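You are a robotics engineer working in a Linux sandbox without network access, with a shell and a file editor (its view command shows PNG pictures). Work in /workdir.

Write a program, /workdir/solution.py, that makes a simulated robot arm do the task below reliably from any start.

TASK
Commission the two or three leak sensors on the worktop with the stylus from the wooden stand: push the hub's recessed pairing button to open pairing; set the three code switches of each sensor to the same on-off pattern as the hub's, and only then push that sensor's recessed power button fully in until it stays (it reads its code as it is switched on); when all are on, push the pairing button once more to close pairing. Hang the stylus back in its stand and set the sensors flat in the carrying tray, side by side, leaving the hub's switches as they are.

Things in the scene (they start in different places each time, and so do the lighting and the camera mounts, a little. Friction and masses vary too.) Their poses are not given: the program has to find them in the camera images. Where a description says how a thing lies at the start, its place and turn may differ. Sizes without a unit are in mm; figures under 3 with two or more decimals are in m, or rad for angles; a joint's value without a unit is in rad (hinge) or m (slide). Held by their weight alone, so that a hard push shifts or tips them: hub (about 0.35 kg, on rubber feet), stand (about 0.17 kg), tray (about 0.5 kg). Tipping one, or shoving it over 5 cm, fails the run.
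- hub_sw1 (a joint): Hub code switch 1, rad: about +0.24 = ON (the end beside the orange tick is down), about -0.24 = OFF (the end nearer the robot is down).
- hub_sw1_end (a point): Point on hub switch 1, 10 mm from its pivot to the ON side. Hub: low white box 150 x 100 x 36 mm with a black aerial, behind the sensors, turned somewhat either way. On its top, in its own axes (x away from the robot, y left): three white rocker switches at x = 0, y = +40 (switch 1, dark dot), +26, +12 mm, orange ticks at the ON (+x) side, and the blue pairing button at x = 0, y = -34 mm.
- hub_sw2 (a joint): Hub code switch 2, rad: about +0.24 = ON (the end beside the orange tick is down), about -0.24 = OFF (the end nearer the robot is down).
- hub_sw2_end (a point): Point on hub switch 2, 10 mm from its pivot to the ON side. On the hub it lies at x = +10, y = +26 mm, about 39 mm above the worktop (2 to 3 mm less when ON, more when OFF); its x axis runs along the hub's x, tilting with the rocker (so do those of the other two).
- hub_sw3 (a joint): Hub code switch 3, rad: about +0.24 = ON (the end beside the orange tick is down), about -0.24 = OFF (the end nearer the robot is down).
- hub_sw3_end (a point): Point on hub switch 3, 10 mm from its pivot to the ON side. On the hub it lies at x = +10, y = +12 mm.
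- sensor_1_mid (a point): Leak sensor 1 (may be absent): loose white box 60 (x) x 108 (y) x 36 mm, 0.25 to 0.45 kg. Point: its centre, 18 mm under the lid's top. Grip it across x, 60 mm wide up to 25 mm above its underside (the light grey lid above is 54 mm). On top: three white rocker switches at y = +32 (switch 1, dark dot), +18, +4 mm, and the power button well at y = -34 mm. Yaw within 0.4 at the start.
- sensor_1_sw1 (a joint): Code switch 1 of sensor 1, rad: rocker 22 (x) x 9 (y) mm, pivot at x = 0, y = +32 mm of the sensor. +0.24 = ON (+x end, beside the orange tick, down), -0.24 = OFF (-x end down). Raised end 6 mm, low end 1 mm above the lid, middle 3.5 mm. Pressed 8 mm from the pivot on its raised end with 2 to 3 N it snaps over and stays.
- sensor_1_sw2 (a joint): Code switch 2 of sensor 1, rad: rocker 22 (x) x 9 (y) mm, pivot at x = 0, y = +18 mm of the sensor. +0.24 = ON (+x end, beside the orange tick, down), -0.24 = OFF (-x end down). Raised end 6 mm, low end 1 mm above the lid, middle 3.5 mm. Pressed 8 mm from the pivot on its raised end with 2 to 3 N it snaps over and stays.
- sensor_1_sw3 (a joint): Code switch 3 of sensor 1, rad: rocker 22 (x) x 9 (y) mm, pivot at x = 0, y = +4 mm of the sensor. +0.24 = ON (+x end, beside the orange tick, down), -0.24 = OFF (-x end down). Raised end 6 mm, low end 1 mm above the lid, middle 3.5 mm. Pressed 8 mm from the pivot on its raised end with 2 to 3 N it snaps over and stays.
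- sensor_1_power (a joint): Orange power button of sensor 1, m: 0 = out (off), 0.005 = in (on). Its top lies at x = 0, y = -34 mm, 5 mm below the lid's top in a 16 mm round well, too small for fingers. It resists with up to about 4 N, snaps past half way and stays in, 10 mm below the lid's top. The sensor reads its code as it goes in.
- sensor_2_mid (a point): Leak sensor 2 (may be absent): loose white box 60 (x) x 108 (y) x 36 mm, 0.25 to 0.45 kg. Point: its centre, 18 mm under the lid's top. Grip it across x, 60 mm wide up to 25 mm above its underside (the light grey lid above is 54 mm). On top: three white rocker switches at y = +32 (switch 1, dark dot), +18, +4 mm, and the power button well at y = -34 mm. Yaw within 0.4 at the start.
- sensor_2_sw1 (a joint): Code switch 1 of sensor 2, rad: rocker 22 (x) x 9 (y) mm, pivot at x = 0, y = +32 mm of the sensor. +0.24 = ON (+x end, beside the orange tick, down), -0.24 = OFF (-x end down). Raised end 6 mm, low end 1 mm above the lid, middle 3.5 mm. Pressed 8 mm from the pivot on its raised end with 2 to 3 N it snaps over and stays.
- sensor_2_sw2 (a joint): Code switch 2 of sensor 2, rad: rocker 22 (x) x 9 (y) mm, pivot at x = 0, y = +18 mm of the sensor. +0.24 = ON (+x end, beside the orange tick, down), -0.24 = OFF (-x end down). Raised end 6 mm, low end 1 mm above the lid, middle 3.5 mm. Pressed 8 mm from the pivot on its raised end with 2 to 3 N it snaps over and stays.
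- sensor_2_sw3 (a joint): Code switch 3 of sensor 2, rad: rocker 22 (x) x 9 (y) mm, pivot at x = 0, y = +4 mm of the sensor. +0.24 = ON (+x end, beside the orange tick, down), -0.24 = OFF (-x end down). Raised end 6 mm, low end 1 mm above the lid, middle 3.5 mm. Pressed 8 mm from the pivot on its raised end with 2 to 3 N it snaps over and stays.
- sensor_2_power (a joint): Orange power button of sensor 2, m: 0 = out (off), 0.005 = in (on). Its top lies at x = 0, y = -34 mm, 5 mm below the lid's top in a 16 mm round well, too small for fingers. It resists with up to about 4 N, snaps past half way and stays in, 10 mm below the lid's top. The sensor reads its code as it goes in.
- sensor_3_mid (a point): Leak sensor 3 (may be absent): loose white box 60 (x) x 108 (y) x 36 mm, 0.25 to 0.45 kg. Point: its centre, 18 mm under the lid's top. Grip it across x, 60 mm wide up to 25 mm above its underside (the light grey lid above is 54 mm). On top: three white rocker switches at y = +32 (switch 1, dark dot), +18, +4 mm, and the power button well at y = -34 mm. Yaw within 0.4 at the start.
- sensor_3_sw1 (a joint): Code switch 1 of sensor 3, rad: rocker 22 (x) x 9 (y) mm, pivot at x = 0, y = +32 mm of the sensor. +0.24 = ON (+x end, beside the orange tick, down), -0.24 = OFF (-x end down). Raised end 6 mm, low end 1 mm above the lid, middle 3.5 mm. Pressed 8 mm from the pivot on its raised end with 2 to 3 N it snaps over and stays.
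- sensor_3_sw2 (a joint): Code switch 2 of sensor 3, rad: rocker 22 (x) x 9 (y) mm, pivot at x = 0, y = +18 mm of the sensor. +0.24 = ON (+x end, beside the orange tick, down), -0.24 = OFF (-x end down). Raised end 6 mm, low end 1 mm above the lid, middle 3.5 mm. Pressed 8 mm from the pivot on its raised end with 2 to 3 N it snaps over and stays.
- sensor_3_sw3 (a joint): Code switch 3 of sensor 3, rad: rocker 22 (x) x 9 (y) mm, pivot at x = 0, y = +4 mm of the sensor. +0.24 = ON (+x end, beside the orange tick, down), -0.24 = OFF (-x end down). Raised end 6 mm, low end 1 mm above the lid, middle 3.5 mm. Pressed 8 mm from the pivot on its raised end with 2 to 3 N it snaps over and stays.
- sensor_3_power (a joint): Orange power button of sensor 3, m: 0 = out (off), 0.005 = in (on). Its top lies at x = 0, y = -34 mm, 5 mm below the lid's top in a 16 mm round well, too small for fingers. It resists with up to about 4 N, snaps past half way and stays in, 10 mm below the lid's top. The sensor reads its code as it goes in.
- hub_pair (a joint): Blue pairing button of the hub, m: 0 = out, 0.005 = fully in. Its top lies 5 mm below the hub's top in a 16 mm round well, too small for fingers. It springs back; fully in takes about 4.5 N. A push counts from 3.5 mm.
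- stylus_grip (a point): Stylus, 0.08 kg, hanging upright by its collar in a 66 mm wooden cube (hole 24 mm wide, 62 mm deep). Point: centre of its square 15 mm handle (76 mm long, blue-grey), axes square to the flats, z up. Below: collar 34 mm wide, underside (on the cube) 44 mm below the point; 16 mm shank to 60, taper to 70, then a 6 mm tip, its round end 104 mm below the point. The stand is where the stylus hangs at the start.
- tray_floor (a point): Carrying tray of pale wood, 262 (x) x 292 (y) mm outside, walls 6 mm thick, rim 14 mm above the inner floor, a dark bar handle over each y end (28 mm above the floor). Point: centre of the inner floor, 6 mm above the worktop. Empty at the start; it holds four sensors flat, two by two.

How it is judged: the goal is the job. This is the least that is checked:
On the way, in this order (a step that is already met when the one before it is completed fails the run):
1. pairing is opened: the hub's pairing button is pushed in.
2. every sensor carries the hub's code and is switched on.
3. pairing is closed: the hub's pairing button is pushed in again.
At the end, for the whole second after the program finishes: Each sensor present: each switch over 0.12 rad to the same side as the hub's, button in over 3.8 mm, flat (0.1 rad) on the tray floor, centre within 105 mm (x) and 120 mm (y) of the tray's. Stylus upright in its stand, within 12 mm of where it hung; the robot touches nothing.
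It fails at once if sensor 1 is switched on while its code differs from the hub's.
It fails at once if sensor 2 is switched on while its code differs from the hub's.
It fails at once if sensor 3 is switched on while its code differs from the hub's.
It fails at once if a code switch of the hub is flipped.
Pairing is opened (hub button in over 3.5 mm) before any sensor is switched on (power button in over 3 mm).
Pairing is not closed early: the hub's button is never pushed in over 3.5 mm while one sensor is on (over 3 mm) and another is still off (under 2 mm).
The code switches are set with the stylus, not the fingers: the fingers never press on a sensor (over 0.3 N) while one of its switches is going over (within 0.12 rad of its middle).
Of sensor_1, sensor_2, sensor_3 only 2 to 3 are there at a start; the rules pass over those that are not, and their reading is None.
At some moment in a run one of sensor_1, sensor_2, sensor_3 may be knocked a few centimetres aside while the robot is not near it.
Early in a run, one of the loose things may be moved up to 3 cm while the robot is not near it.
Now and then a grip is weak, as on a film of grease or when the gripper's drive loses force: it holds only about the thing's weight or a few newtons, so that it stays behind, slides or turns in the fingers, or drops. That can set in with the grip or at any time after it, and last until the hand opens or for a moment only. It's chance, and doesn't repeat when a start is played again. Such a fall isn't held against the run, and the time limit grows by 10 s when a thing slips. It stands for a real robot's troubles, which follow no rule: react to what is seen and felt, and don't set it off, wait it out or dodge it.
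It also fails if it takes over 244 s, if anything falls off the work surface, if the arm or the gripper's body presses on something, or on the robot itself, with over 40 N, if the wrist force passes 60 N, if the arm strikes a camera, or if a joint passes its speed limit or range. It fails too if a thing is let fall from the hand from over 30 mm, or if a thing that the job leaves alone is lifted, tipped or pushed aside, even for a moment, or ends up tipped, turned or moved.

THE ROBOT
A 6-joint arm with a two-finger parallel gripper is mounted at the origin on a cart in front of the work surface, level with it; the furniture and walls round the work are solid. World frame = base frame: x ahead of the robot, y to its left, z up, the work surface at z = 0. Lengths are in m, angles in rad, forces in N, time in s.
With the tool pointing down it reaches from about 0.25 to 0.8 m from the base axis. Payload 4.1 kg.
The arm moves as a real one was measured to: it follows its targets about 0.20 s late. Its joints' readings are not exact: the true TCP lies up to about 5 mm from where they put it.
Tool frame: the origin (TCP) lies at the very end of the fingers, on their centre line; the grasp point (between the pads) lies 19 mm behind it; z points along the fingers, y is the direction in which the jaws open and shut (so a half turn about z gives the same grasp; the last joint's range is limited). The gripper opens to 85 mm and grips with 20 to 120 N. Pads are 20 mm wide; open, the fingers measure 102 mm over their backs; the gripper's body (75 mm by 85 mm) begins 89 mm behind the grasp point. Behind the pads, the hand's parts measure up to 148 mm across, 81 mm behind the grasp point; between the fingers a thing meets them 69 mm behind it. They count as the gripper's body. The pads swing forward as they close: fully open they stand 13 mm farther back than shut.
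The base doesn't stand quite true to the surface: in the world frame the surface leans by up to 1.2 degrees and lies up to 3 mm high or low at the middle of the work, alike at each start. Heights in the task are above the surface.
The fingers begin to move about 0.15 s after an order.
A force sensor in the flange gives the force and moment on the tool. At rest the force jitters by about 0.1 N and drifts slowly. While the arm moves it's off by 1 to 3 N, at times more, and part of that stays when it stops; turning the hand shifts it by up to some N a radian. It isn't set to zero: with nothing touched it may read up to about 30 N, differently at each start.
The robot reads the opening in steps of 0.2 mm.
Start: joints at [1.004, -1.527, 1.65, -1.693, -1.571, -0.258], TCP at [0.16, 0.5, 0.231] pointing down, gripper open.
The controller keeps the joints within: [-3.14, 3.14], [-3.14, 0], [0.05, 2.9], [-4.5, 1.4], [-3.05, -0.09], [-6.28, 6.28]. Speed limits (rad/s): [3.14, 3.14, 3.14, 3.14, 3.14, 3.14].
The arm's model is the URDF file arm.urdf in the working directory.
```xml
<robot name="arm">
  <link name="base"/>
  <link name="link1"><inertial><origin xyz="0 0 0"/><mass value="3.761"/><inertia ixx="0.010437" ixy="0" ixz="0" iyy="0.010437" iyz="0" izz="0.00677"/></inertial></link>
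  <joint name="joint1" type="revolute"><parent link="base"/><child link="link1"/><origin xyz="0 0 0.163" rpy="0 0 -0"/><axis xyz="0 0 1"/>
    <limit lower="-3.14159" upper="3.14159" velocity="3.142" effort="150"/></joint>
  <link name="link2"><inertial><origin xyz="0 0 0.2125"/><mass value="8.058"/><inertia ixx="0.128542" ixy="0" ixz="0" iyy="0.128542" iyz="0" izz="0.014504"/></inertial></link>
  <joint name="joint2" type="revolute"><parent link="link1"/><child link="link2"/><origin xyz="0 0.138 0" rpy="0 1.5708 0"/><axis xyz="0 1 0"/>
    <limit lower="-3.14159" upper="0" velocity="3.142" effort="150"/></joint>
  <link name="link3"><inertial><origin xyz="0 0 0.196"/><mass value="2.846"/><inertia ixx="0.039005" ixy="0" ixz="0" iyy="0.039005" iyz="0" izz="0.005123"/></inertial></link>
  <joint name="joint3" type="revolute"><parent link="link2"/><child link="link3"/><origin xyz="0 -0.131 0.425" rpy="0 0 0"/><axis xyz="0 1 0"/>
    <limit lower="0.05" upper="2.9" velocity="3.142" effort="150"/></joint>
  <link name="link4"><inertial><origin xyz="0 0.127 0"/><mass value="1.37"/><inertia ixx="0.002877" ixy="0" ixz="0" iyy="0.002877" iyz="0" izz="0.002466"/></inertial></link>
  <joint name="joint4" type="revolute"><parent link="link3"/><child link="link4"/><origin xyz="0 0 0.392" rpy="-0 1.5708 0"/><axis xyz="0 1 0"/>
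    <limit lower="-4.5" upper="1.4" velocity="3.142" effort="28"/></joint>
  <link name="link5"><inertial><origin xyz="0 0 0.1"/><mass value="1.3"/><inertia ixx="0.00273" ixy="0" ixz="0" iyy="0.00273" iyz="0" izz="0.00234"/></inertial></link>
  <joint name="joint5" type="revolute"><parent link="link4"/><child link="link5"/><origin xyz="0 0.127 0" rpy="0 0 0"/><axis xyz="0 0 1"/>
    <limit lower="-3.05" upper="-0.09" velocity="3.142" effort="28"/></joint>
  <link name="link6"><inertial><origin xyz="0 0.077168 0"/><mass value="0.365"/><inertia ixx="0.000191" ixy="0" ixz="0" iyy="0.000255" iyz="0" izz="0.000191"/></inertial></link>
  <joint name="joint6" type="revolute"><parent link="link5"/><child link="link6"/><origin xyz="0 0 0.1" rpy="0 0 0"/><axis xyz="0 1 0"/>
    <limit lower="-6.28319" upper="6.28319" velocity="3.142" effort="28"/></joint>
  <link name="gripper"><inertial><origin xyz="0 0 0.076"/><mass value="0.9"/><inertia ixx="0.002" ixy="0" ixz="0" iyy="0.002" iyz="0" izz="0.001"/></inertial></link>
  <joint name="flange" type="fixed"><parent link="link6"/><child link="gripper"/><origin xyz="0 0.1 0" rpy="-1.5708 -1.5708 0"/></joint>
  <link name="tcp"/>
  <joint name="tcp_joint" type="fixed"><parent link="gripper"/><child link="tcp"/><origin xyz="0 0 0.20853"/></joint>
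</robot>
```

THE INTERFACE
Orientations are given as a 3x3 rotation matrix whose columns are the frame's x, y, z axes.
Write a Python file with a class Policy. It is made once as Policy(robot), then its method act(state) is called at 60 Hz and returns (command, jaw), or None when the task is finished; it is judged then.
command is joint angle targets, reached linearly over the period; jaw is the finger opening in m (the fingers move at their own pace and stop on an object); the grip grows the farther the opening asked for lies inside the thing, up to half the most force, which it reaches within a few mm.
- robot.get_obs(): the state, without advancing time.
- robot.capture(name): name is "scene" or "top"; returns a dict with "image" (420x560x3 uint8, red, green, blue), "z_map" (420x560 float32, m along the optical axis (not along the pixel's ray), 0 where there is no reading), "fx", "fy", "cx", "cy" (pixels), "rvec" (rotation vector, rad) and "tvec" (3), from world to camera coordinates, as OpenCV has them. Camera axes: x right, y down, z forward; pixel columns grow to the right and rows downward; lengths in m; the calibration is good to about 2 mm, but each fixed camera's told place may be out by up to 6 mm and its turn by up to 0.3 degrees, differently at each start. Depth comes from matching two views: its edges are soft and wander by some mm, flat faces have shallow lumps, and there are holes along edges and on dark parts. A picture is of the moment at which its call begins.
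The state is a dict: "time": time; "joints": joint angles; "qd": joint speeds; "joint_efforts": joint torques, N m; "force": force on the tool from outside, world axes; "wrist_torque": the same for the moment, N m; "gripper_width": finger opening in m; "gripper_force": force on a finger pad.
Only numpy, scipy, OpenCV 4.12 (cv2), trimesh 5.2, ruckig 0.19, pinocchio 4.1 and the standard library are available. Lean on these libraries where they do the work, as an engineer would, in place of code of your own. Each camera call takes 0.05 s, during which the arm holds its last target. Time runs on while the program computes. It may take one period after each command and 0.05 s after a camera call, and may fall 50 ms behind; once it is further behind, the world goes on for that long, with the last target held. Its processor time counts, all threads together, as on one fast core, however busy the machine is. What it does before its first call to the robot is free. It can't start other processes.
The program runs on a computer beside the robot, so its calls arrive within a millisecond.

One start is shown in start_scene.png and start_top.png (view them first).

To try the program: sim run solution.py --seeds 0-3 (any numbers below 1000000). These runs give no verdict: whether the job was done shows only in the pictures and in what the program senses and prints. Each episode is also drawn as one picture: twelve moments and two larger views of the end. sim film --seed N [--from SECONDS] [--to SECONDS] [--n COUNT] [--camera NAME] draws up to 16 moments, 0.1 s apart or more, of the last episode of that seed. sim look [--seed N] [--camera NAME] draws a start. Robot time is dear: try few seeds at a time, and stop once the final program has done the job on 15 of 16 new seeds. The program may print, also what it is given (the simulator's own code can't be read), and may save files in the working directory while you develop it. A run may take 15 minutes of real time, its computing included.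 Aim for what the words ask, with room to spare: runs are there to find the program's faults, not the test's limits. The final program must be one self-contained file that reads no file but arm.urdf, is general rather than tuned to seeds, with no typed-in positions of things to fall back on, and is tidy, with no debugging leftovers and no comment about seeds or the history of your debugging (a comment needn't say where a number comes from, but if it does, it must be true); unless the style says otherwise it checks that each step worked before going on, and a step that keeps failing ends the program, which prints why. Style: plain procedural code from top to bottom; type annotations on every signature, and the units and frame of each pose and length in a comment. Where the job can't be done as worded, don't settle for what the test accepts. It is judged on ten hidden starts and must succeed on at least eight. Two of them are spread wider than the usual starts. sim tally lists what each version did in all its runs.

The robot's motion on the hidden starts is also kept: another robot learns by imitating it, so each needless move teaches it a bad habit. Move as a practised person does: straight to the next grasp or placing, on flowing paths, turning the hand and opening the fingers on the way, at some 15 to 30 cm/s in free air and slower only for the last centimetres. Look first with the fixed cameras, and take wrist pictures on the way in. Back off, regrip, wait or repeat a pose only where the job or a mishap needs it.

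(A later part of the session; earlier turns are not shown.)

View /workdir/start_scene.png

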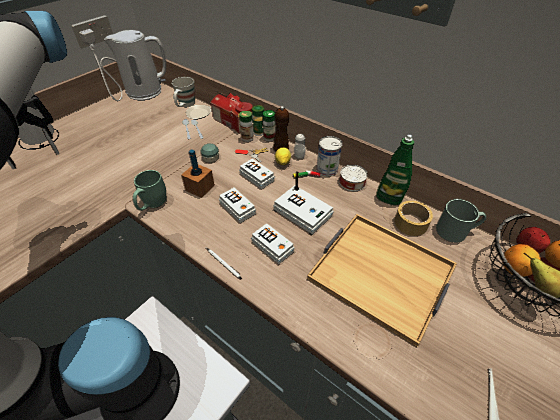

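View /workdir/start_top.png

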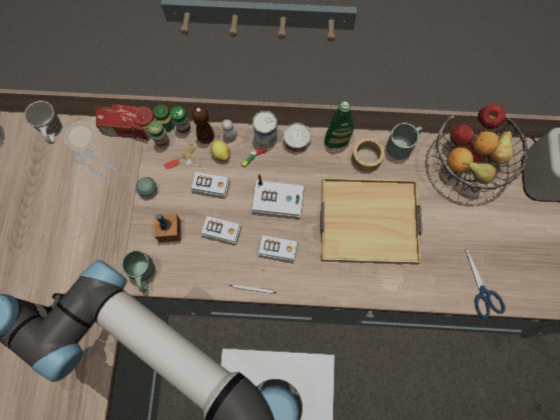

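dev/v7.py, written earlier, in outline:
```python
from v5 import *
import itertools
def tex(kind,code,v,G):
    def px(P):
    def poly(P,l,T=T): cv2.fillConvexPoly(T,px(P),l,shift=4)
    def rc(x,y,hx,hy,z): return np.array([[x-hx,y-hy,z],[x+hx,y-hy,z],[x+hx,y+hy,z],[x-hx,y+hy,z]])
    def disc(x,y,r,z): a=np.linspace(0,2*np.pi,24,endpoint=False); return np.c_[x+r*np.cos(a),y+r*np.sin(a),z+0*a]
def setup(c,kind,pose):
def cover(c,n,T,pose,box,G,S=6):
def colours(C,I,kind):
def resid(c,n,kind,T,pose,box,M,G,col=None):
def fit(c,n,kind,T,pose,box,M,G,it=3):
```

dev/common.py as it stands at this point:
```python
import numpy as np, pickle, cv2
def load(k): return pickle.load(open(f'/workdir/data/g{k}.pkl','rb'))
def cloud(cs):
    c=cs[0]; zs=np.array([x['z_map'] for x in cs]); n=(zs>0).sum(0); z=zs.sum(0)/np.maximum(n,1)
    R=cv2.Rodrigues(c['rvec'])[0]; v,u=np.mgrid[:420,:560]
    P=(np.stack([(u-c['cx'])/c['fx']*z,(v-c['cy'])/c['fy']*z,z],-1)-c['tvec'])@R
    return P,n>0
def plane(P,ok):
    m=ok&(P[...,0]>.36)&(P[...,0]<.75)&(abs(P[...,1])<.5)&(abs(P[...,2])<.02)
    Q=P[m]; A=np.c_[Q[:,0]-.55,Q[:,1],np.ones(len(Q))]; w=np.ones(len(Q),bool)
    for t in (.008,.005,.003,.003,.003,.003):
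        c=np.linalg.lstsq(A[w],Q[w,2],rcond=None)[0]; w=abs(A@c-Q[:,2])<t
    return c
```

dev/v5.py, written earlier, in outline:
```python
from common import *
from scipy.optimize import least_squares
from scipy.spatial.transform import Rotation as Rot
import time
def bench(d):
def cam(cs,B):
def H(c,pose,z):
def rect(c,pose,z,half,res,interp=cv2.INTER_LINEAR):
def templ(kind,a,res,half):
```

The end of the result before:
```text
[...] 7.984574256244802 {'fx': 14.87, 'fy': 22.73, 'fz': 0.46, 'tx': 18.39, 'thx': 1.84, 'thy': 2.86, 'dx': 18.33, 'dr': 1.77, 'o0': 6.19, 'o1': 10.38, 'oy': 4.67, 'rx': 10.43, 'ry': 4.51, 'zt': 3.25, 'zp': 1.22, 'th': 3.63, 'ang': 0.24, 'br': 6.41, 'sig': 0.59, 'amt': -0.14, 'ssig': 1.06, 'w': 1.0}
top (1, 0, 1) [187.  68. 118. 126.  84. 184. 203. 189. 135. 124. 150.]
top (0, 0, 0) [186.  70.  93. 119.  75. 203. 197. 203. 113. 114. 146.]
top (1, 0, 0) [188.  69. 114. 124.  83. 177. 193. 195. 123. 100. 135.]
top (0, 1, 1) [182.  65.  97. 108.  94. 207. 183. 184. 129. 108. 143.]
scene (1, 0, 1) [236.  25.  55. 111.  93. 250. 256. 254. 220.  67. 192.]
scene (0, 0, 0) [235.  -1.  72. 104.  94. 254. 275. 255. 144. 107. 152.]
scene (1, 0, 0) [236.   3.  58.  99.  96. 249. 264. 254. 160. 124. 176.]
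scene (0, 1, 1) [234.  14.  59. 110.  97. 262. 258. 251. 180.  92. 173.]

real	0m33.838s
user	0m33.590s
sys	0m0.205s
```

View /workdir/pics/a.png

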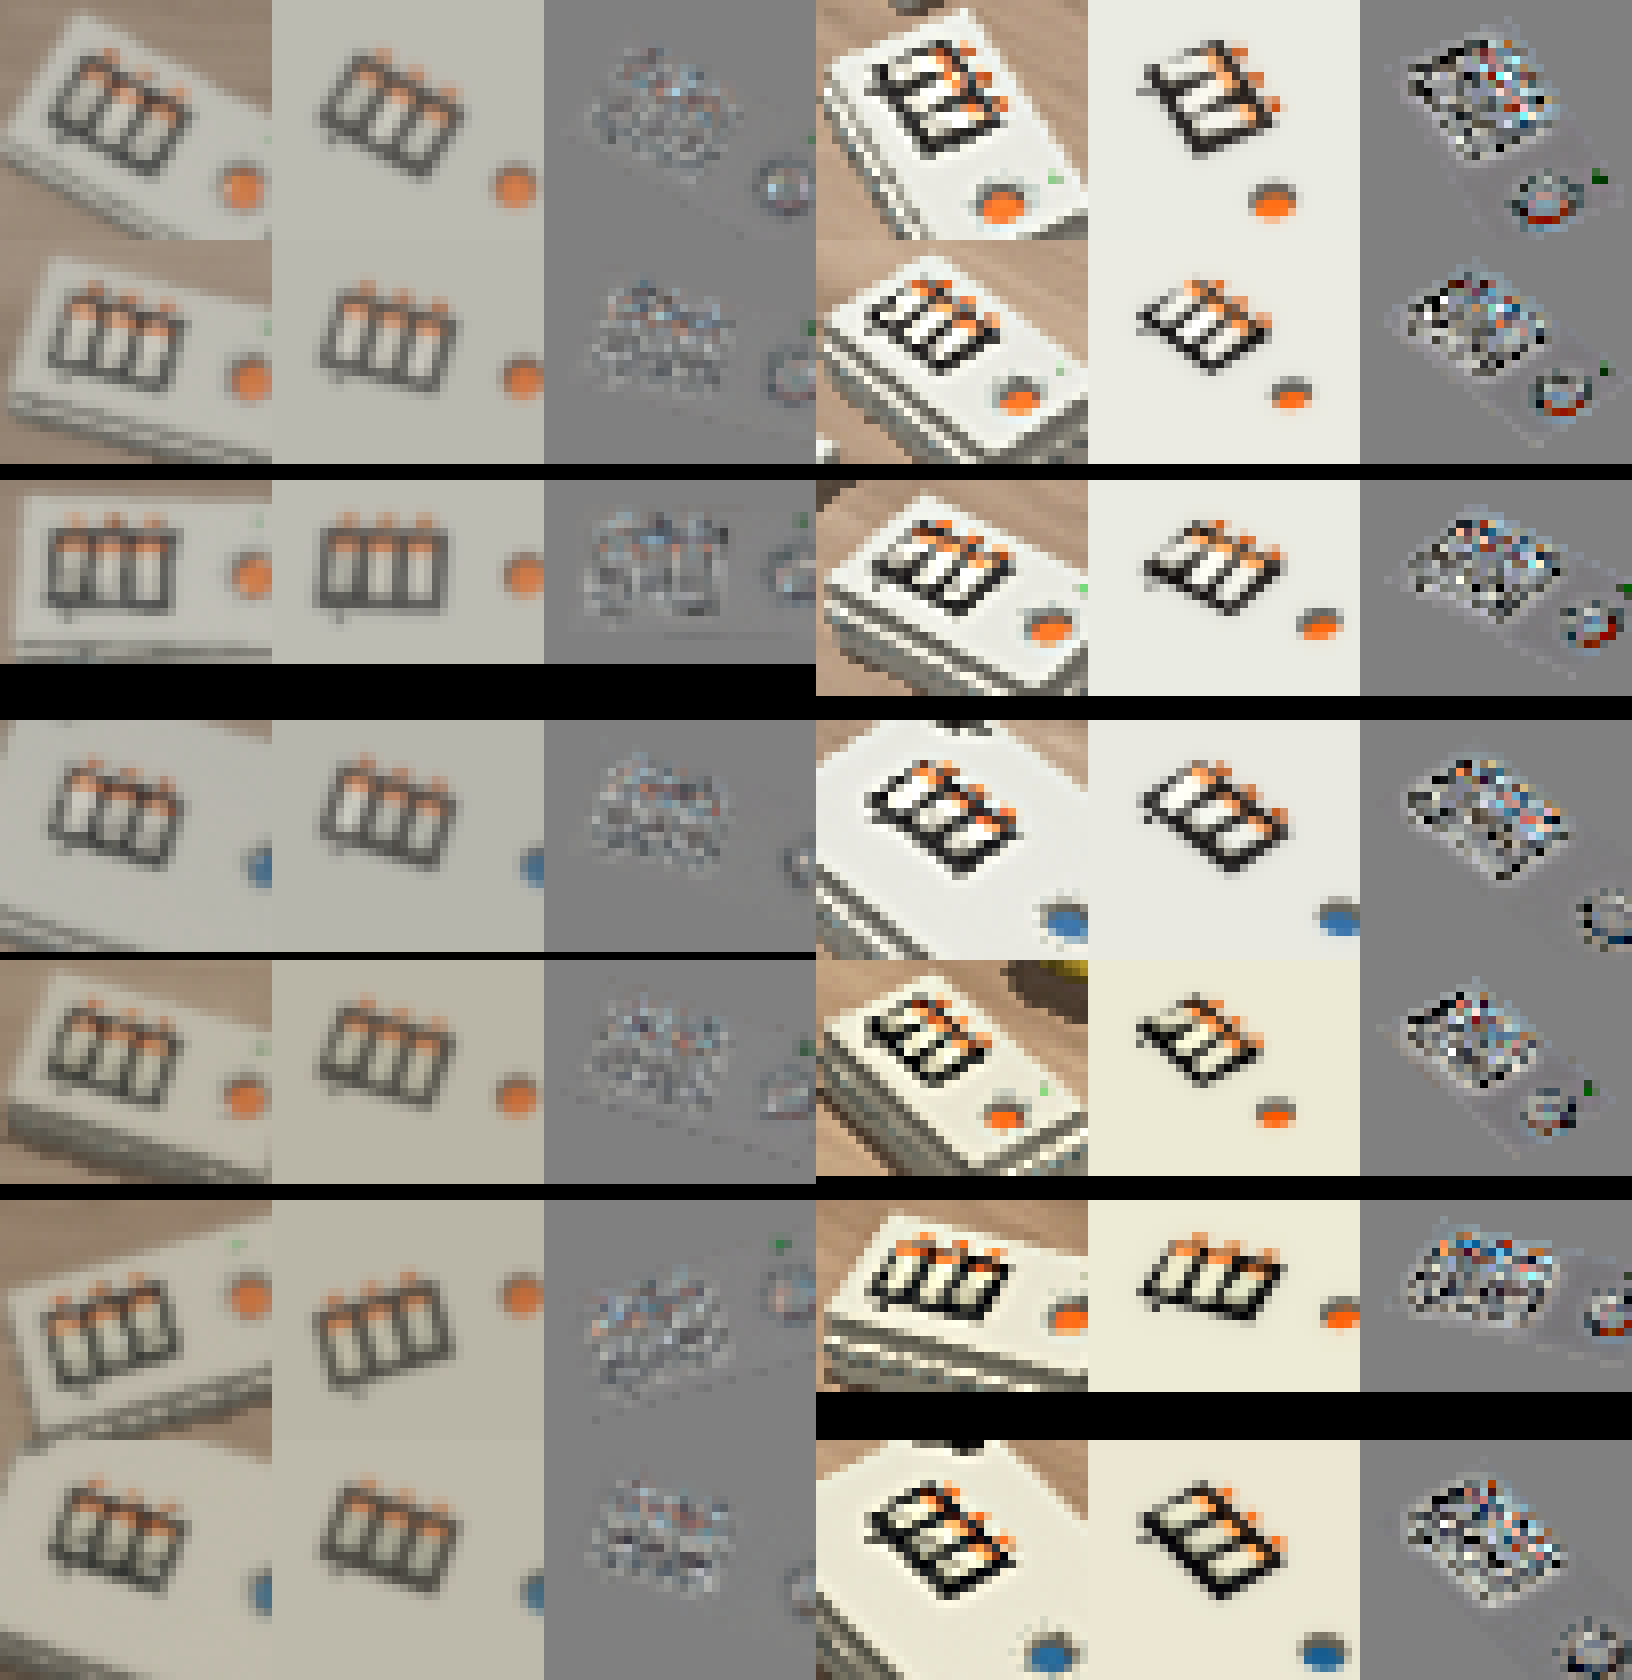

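```bash
cd /workdir; cat > dev/v9.py <<'E'
from v7 import *
import v7,os
np.set_printoptions(precision=2,suppress=True,linewidth=200)
G={**G,**pickle.load(open('data/G.pkl','rb'))}; G['amt']=.3; G['ssig']=1
inst=pickle.load(open('data/inst2.pkl','rb'))
for i in inst:
    if i[1]=='top': i[5]=min([j for j in inst if j[0]==i[0] and j[1]=='scene'],key=lambda j:np.linalg.norm(j[4][:2]-i[4][:2]))[5]
PAT=None
def cover(c,n,T,pose,box,G):
    u0,v0,u1,v1=box; A=np.array([[0,RES/1e3,-HX/1e3],[RES/1e3,0,-HY/1e3],[0,0,1]]); Hi=np.linalg.inv(H(c,pose,.036)@A)
    C=0
    for du,dv in PAT:
        C=C+np.eye(11,dtype=np.float32)[cv2.warpPerspective(T,Hi@np.array([[1,0,u0+du],[0,1,v0+dv],[0,0,1]]),(u1-u0,v1-v0),flags=cv2.INTER_NEAREST|cv2.WARP_INVERSE_MAP)]
    C=C/len(PAT)
    if n=='top': return cv2.GaussianBlur(C,(5,5),G['sig'])
    return C+G['amt']*(C-cv2.GaussianBlur(C,(7,7),G['ssig']))
v7.cover=cover
ms=np.array([(0.375,0.125),(0.875,0.375),(0.125,0.625),(0.625,0.875)])-.5
g=lambda n:np.array([(a,b) for a in (np.arange(n)+.5)/n-.5 for b in (np.arange(n)+.5)/n-.5])
for name,PAT in dict(ms=ms,msf=ms*[1,-1],g2=g(2),g4=g(4),g4w=g(4)*1.3).items():
    e={'top':[],'scene':[]}
    for i in inst:
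        s=setup(i[3],i[2],i[4]); e[i[1]].append(np.sqrt(fit(i[3],i[1],i[2],tex(i[2],i[5],s[2],G),i[4],s[0],s[1],G,4)[1]/s[1].sum()/3))
    print(name,np.mean(e['top']),np.mean(e['scene']),np.array(e['scene'][:20]))
E
time OMP_NUM_THREADS=1 python dev/v9.py
python - <<'E'
import sys; sys.path.insert(0,'dev')
from common import *
d=load(0); im=np.mean([x['image'] for x in d['scene']],0)
cv2.imwrite('pics/a.png',cv2.resize(im[225:400,320:510,::-1].astype(np.uint8),None,fx=8,fy=8,interpolation=0))
E
```

View /workdir/pics/a.png

```text
ms 3.8675539059825503 10.857383721059387 [10.51 10.51 11.61 10.17  9.88 11.42 10.27  9.88 10.48 11.95  9.4  13.87 13.72 13.41 11.31  9.91 10.79 11.5   9.36  9.72]
msf 3.818110881868165 10.328704609876883 [10.86 10.85 11.11 10.12 11.29 10.42 10.31  9.67 10.43 10.42  8.95 11.88 12.24 14.08 10.48  9.53 10.92 11.95  9.86 10.7 ]
g2 3.882026850069672 10.545996967564307 [10.32 10.86 10.92  9.74 11.05 11.15 10.36  9.9  10.5  10.92  8.8  12.52 12.49 13.17 12.2   9.99 10.99 12.04 10.25  9.8 ]
g4 3.6391430700992355 9.440104868194085 [ 9.41  9.85  9.8   8.79 10.36  9.69  9.1   8.68  9.58  9.69  8.22 11.51 11.3  12.4  10.87  9.13 10.08 10.4   8.96  8.5 ]
g4w 3.765502900113953 9.022132668826384 [ 9.18  9.43  8.93  8.37  9.94  9.13  9.29  8.68  9.27  9.68  7.69 10.62 10.91 12.17 10.    8.71  9.32  9.45  8.17  8.35]

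real	0m5.829s
user	0m5.518s
sys	0m0.175s
```

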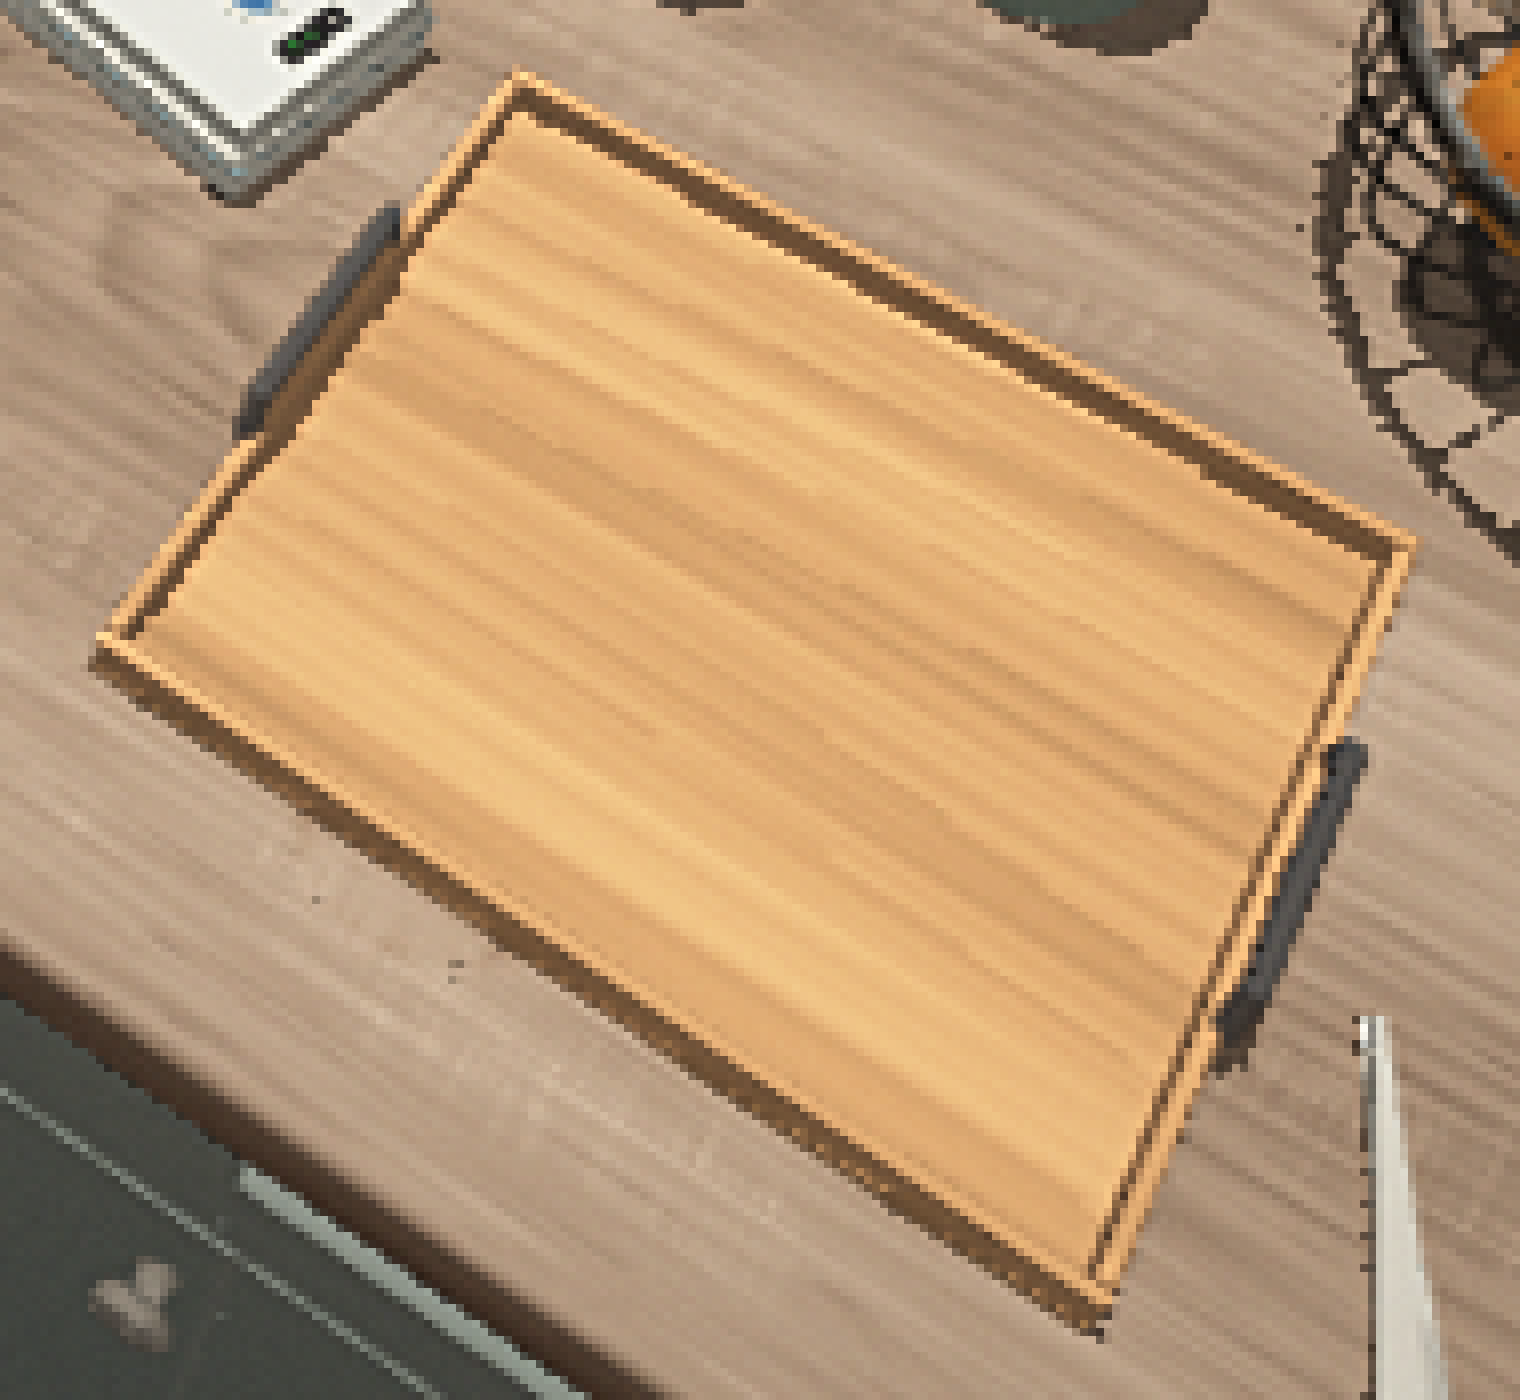

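```bash
cd /workdir; cat > dev/v10.py <<'E'
from v7 import *
import v7,os
np.set_printoptions(precision=2,suppress=True,linewidth=200)
G={**G,**pickle.load(open('data/G.pkl','rb'))}; G['amt']=.0; G['br']=7
inst=pickle.load(open('data/inst2.pkl','rb'))
for i in inst:
    if i[1]=='top': i[5]=min([j for j in inst if j[0]==i[0] and j[1]=='scene'],key=lambda j:np.linalg.norm(j[4][:2]-i[4][:2]))[5]
oc=v7.cover
for i in inst: i[3]=dict(i[3]); i[3]['im0']=i[3]['im']
for sg in (0.01,.5,.7,.9,1.2):
  v7.cover=lambda *a:cv2.GaussianBlur(oc(*a),(7,7),sg)
  out={'top':[],'scene':[]}; sh={'top':[],'scene':[]}
  for i in inst:
    k,n,kind,c,pose,code=i[:6]; c['im']=cv2.GaussianBlur(c['im0'],(7,7),sg); box,M,v=setup(c,kind,pose)
    T=tex(kind,code,v,G); p,e=fit(c,n,kind,T,pose,box,M,G); r0,col=resid(c,n,kind,T,p,box,M,G)
    for j in range(3):
        q=list(code); q[j]^=1; T=tex(kind,q,v,G); p1,e1=fit(c,n,kind,T,p,box,M,G,2); r1=resid(c,n,kind,T,p1,box,M,G)[0]
        out[n].append((code[j],(e1-e)/((r1-r0)**2).sum(),e1/e)); sh[n].append((code[j],col[5+j].sum()/col[0].sum()))
  for n in out:
    o=np.array(out[n]); s=np.array(sh[n])
    print(sg,n,[(o[o[:,0]==b,1].mean().round(2),o[o[:,0]==b,1].std().round(2),o[o[:,0]==b,1].min().round(2)) for b in(0,1)],np.sort(o[:,2])[:5],'shade',[np.percentile(s[s[:,0]==b,1],[0,50,100]) for b in (0,1)])
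E
time OMP_NUM_THREADS=1 python dev/v10.py | sed 's/np.float64//g'
```

```text
0.01 top [((0.86), (0.33), (0.01)), ((0.94), (0.35), (-0.21))] [0.98 0.99 1.   1.01 1.01] shade [array([0.94, 1.02, 1.16]), array([0.85, 0.97, 1.07])]
0.01 scene [((0.87), (0.17), (0.35)), ((0.85), (0.19), (0.44))] [1.13 1.16 1.18 1.23 1.24] shade [array([0.86, 1.04, 1.13]), array([0.58, 1.01, 1.12])]
0.5 top [((0.81), (0.38), (-0.09)), ((0.97), (0.37), (-0.27))] [0.98 0.99 0.99 1.01 1.02] shade [array([0.94, 1.02, 1.16]), array([0.85, 0.97, 1.07])]
0.5 scene [((0.85), (0.16), (0.48)), ((0.86), (0.2), (0.35))] [1.15 1.17 1.24 1.27 1.27] shade [array([0.86, 1.04, 1.14]), array([0.56, 1.  , 1.13])]
0.7 top [((0.73), (0.45), (-0.17)), ((0.99), (0.4), (-0.17))] [0.97 0.97 0.97 0.99 1.  ] shade [array([0.94, 1.03, 1.16]), array([0.84, 0.97, 1.08])]
0.7 scene [((0.84), (0.18), (0.43)), ((0.86), (0.26), (0.2))] [1.11 1.13 1.16 1.23 1.27] shade [array([0.86, 1.04, 1.14]), array([0.57, 1.  , 1.14])]
0.9 top [((0.67), (0.48), (-0.27)), ((1.05), (0.47), (-0.23))] [0.97 0.97 0.98 0.98 0.98] shade [array([0.94, 1.03, 1.16]), array([0.84, 0.98, 1.08])]
0.9 scene [((0.84), (0.21), (0.32)), ((0.86), (0.3), (0.18))] [1.04 1.06 1.14 1.15 1.26] shade [array([0.86, 1.04, 1.14]), array([0.58, 1.  , 1.14])]
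1.2 top [((0.51), (0.57), (-0.74)), ((1.22), (0.58), (-0.16))] [0.9  0.94 0.94 0.95 0.96] shade [array([0.93, 1.02, 1.17]), array([0.83, 0.97, 1.08])]
1.2 scene [((0.81), (0.26), (0.19)), ((0.9), (0.37), (-0.26))] [0.95 1.01 1.07 1.08 1.09] shade [array([0.86, 1.03, 1.13]), array([0.61, 1.  , 1.14])]

real	0m16.780s
user	0m16.310s
sys	0m0.366s
```

```bash
cd /workdir; cat > dev/v11.py <<'E'
from v5 import *
L=[]
for k in range(12):
    d=load(k); B=bench(d); row=[]
    c=cam(d['top'],B); im=rect(c,(.52,.3,0),.066,(.12,.12),.002); m=(im[...,0]>1.45*im[...,1])&(im[...,1]>1.3*im[...,2])&(im[...,0]>90); r,cc=np.median(np.argwhere(m),0); p=np.array([.64-r*.002,.42-cc*.002,.08]); print(k,p)
    for n in ('top','scene'):
        c=cam(d[n],B); q=c['K']@(c['R']@p+c['t']); u,v=(q[:2]/q[2]).astype(int)
        row.append(cv2.resize(np.clip(c['im'][v-30:v+26,u-24:u+24,::-1]*1.3,0,255).astype(np.uint8),None,fx=7,fy=7,interpolation=0))
    L.append(np.hstack(row))
cv2.imwrite('pics/a.png',np.vstack([np.hstack(L[i*3:i*3+3]) for i in range(4)]))
E
python dev/v11.py
```

View /workdir/pics/a.png

```text
0 [0.442 0.218 0.08 ]
1 [0.493 0.39  0.08 ]
2 [0.562 0.236 0.08 ]
3 [ nan  nan 0.08]
numpy/_core/fromnumeric.py:3860: RuntimeWarning: Mean of empty slice.
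  return _methods._mean(a, axis=axis, dtype=dtype,
numpy/_core/_methods.py:136: RuntimeWarning: invalid value encountered in divide
  ret = um.true_divide(
/workdir/dev/v11.py:7: RuntimeWarning: invalid value encountered in cast
  c=cam(d[n],B); q=c['K']@(c['R']@p+c['t']); u,v=(q[:2]/q[2]).astype(int)
/workdir/dev/v11.py:8: RuntimeWarning: overflow encountered in scalar subtract
  row.append(cv2.resize(np.clip(c['im'][v-30:v+26,u-24:u+24,::-1]*1.3,0,255).astype(np.uint8),None,fx=7,fy=7,interpolation=0))
Traceback (most recent call last):
  File "/workdir/dev/v11.py", line 8, in <module>
    row.append(cv2.resize(np.clip(c['im'][v-30:v+26,u-24:u+24,::-1]*1.3,0,255).astype(np.uint8),None,fx=7,fy=7,interpolation=0))
               ~~~~~~~~~~^^^^^^^^^^^^^^^^^^^^^^^^^^^^^^^^^^^^^^^^^^^^^^^^^^^^^^^^^^^^^^^^^^^^^^^^^^^^^^^^^^^^^^^^^^^^^^^^^^^^^^
cv2.error: OpenCV(4.12.0) /io/opencv/modules/imgproc/src/resize.cpp:4208: error: (-215:Assertion failed) !ssize.empty() in function 'resize'
```

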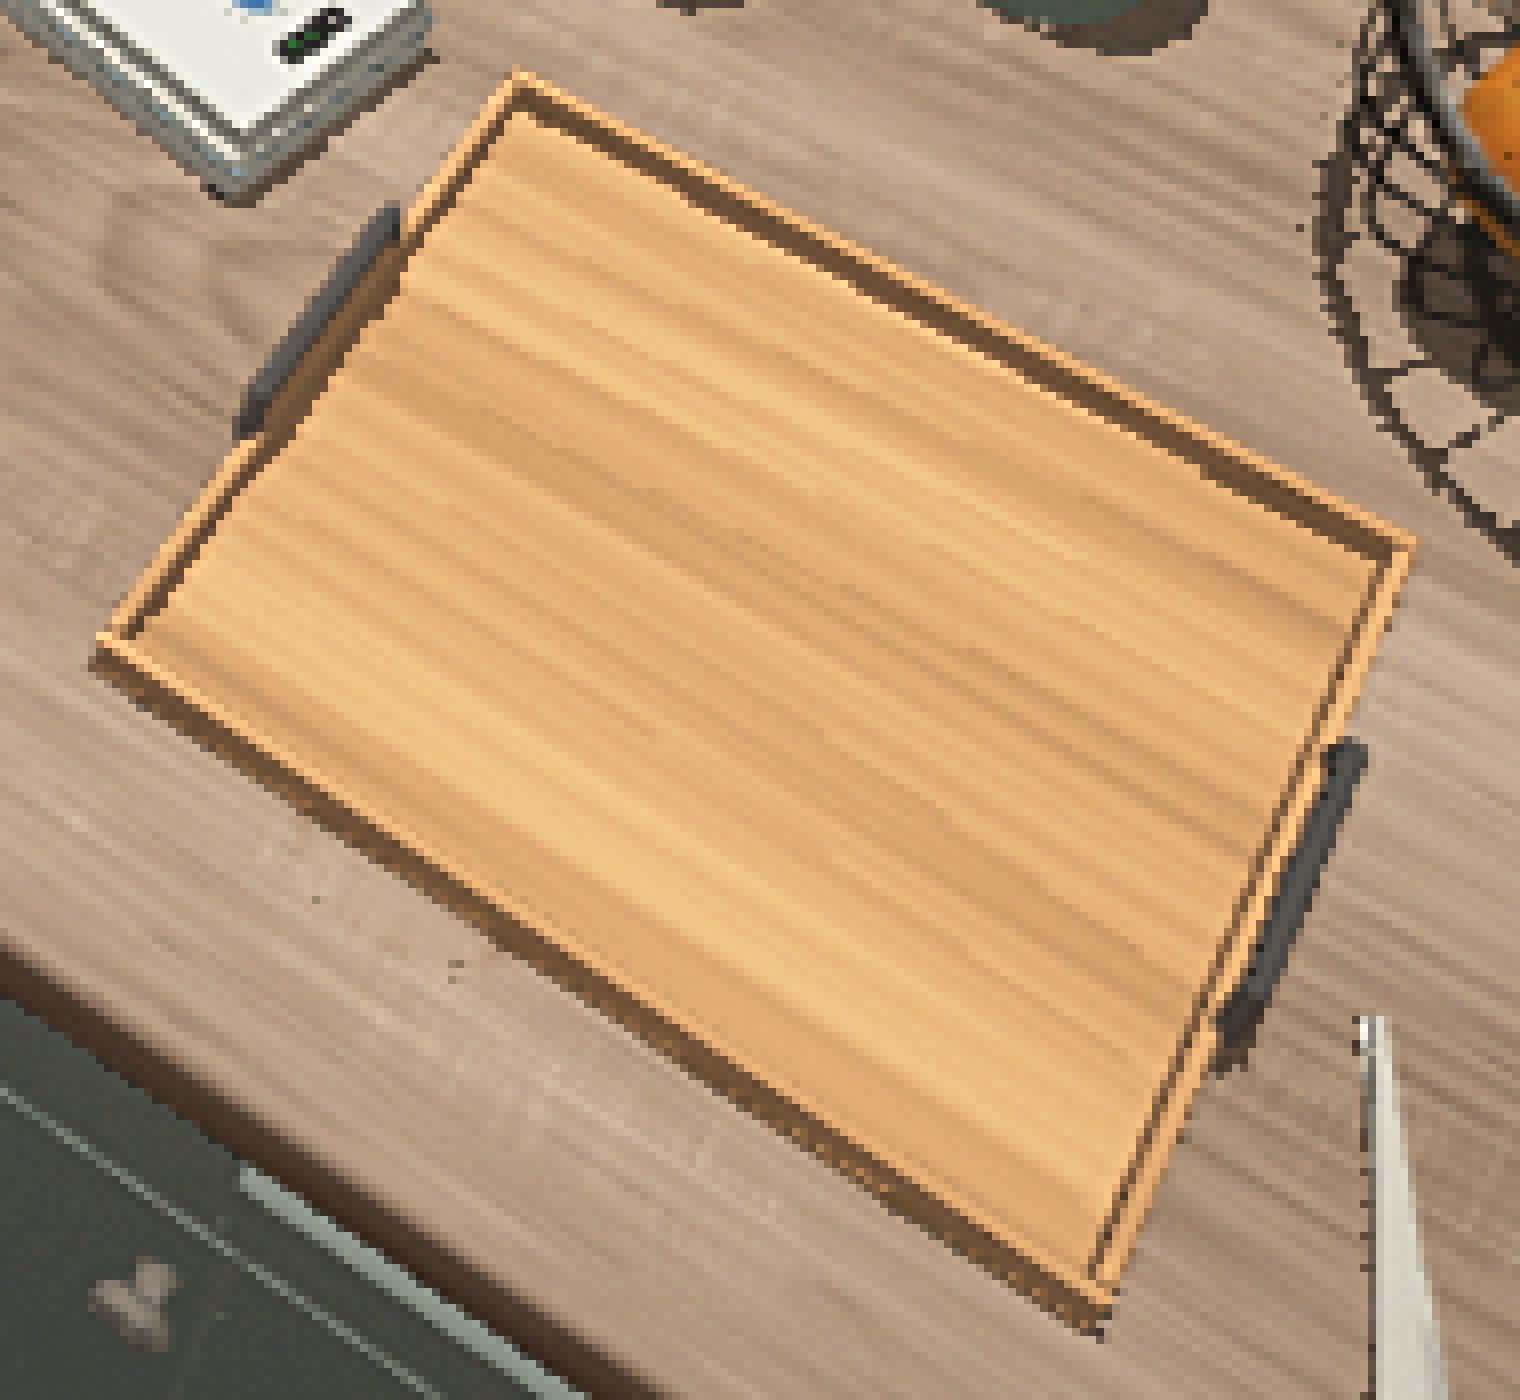

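```bash
cd /workdir; sed -i 's/1.45\*im/1.33*im/; s/(.52,.3,0),.066,(.12,.12)/(.52,.34,0),.066,(.12,.08)/' dev/v11.py; python dev/v11.py
```

View /workdir/pics/a.png

```text
0 [0.46  0.394 0.08 ]
1 [0.498 0.39  0.08 ]
2 [0.464 0.312 0.08 ]
3 [0.446 0.328 0.08 ]
4 [0.448 0.387 0.08 ]
5 [0.45 0.32 0.08]
6 [0.462 0.372 0.08 ]
7 [0.462 0.366 0.08 ]
8 [0.5   0.384 0.08 ]
9 [0.456 0.374 0.08 ]
10 [0.466 0.358 0.08 ]
11 [0.486 0.358 0.08 ]
```

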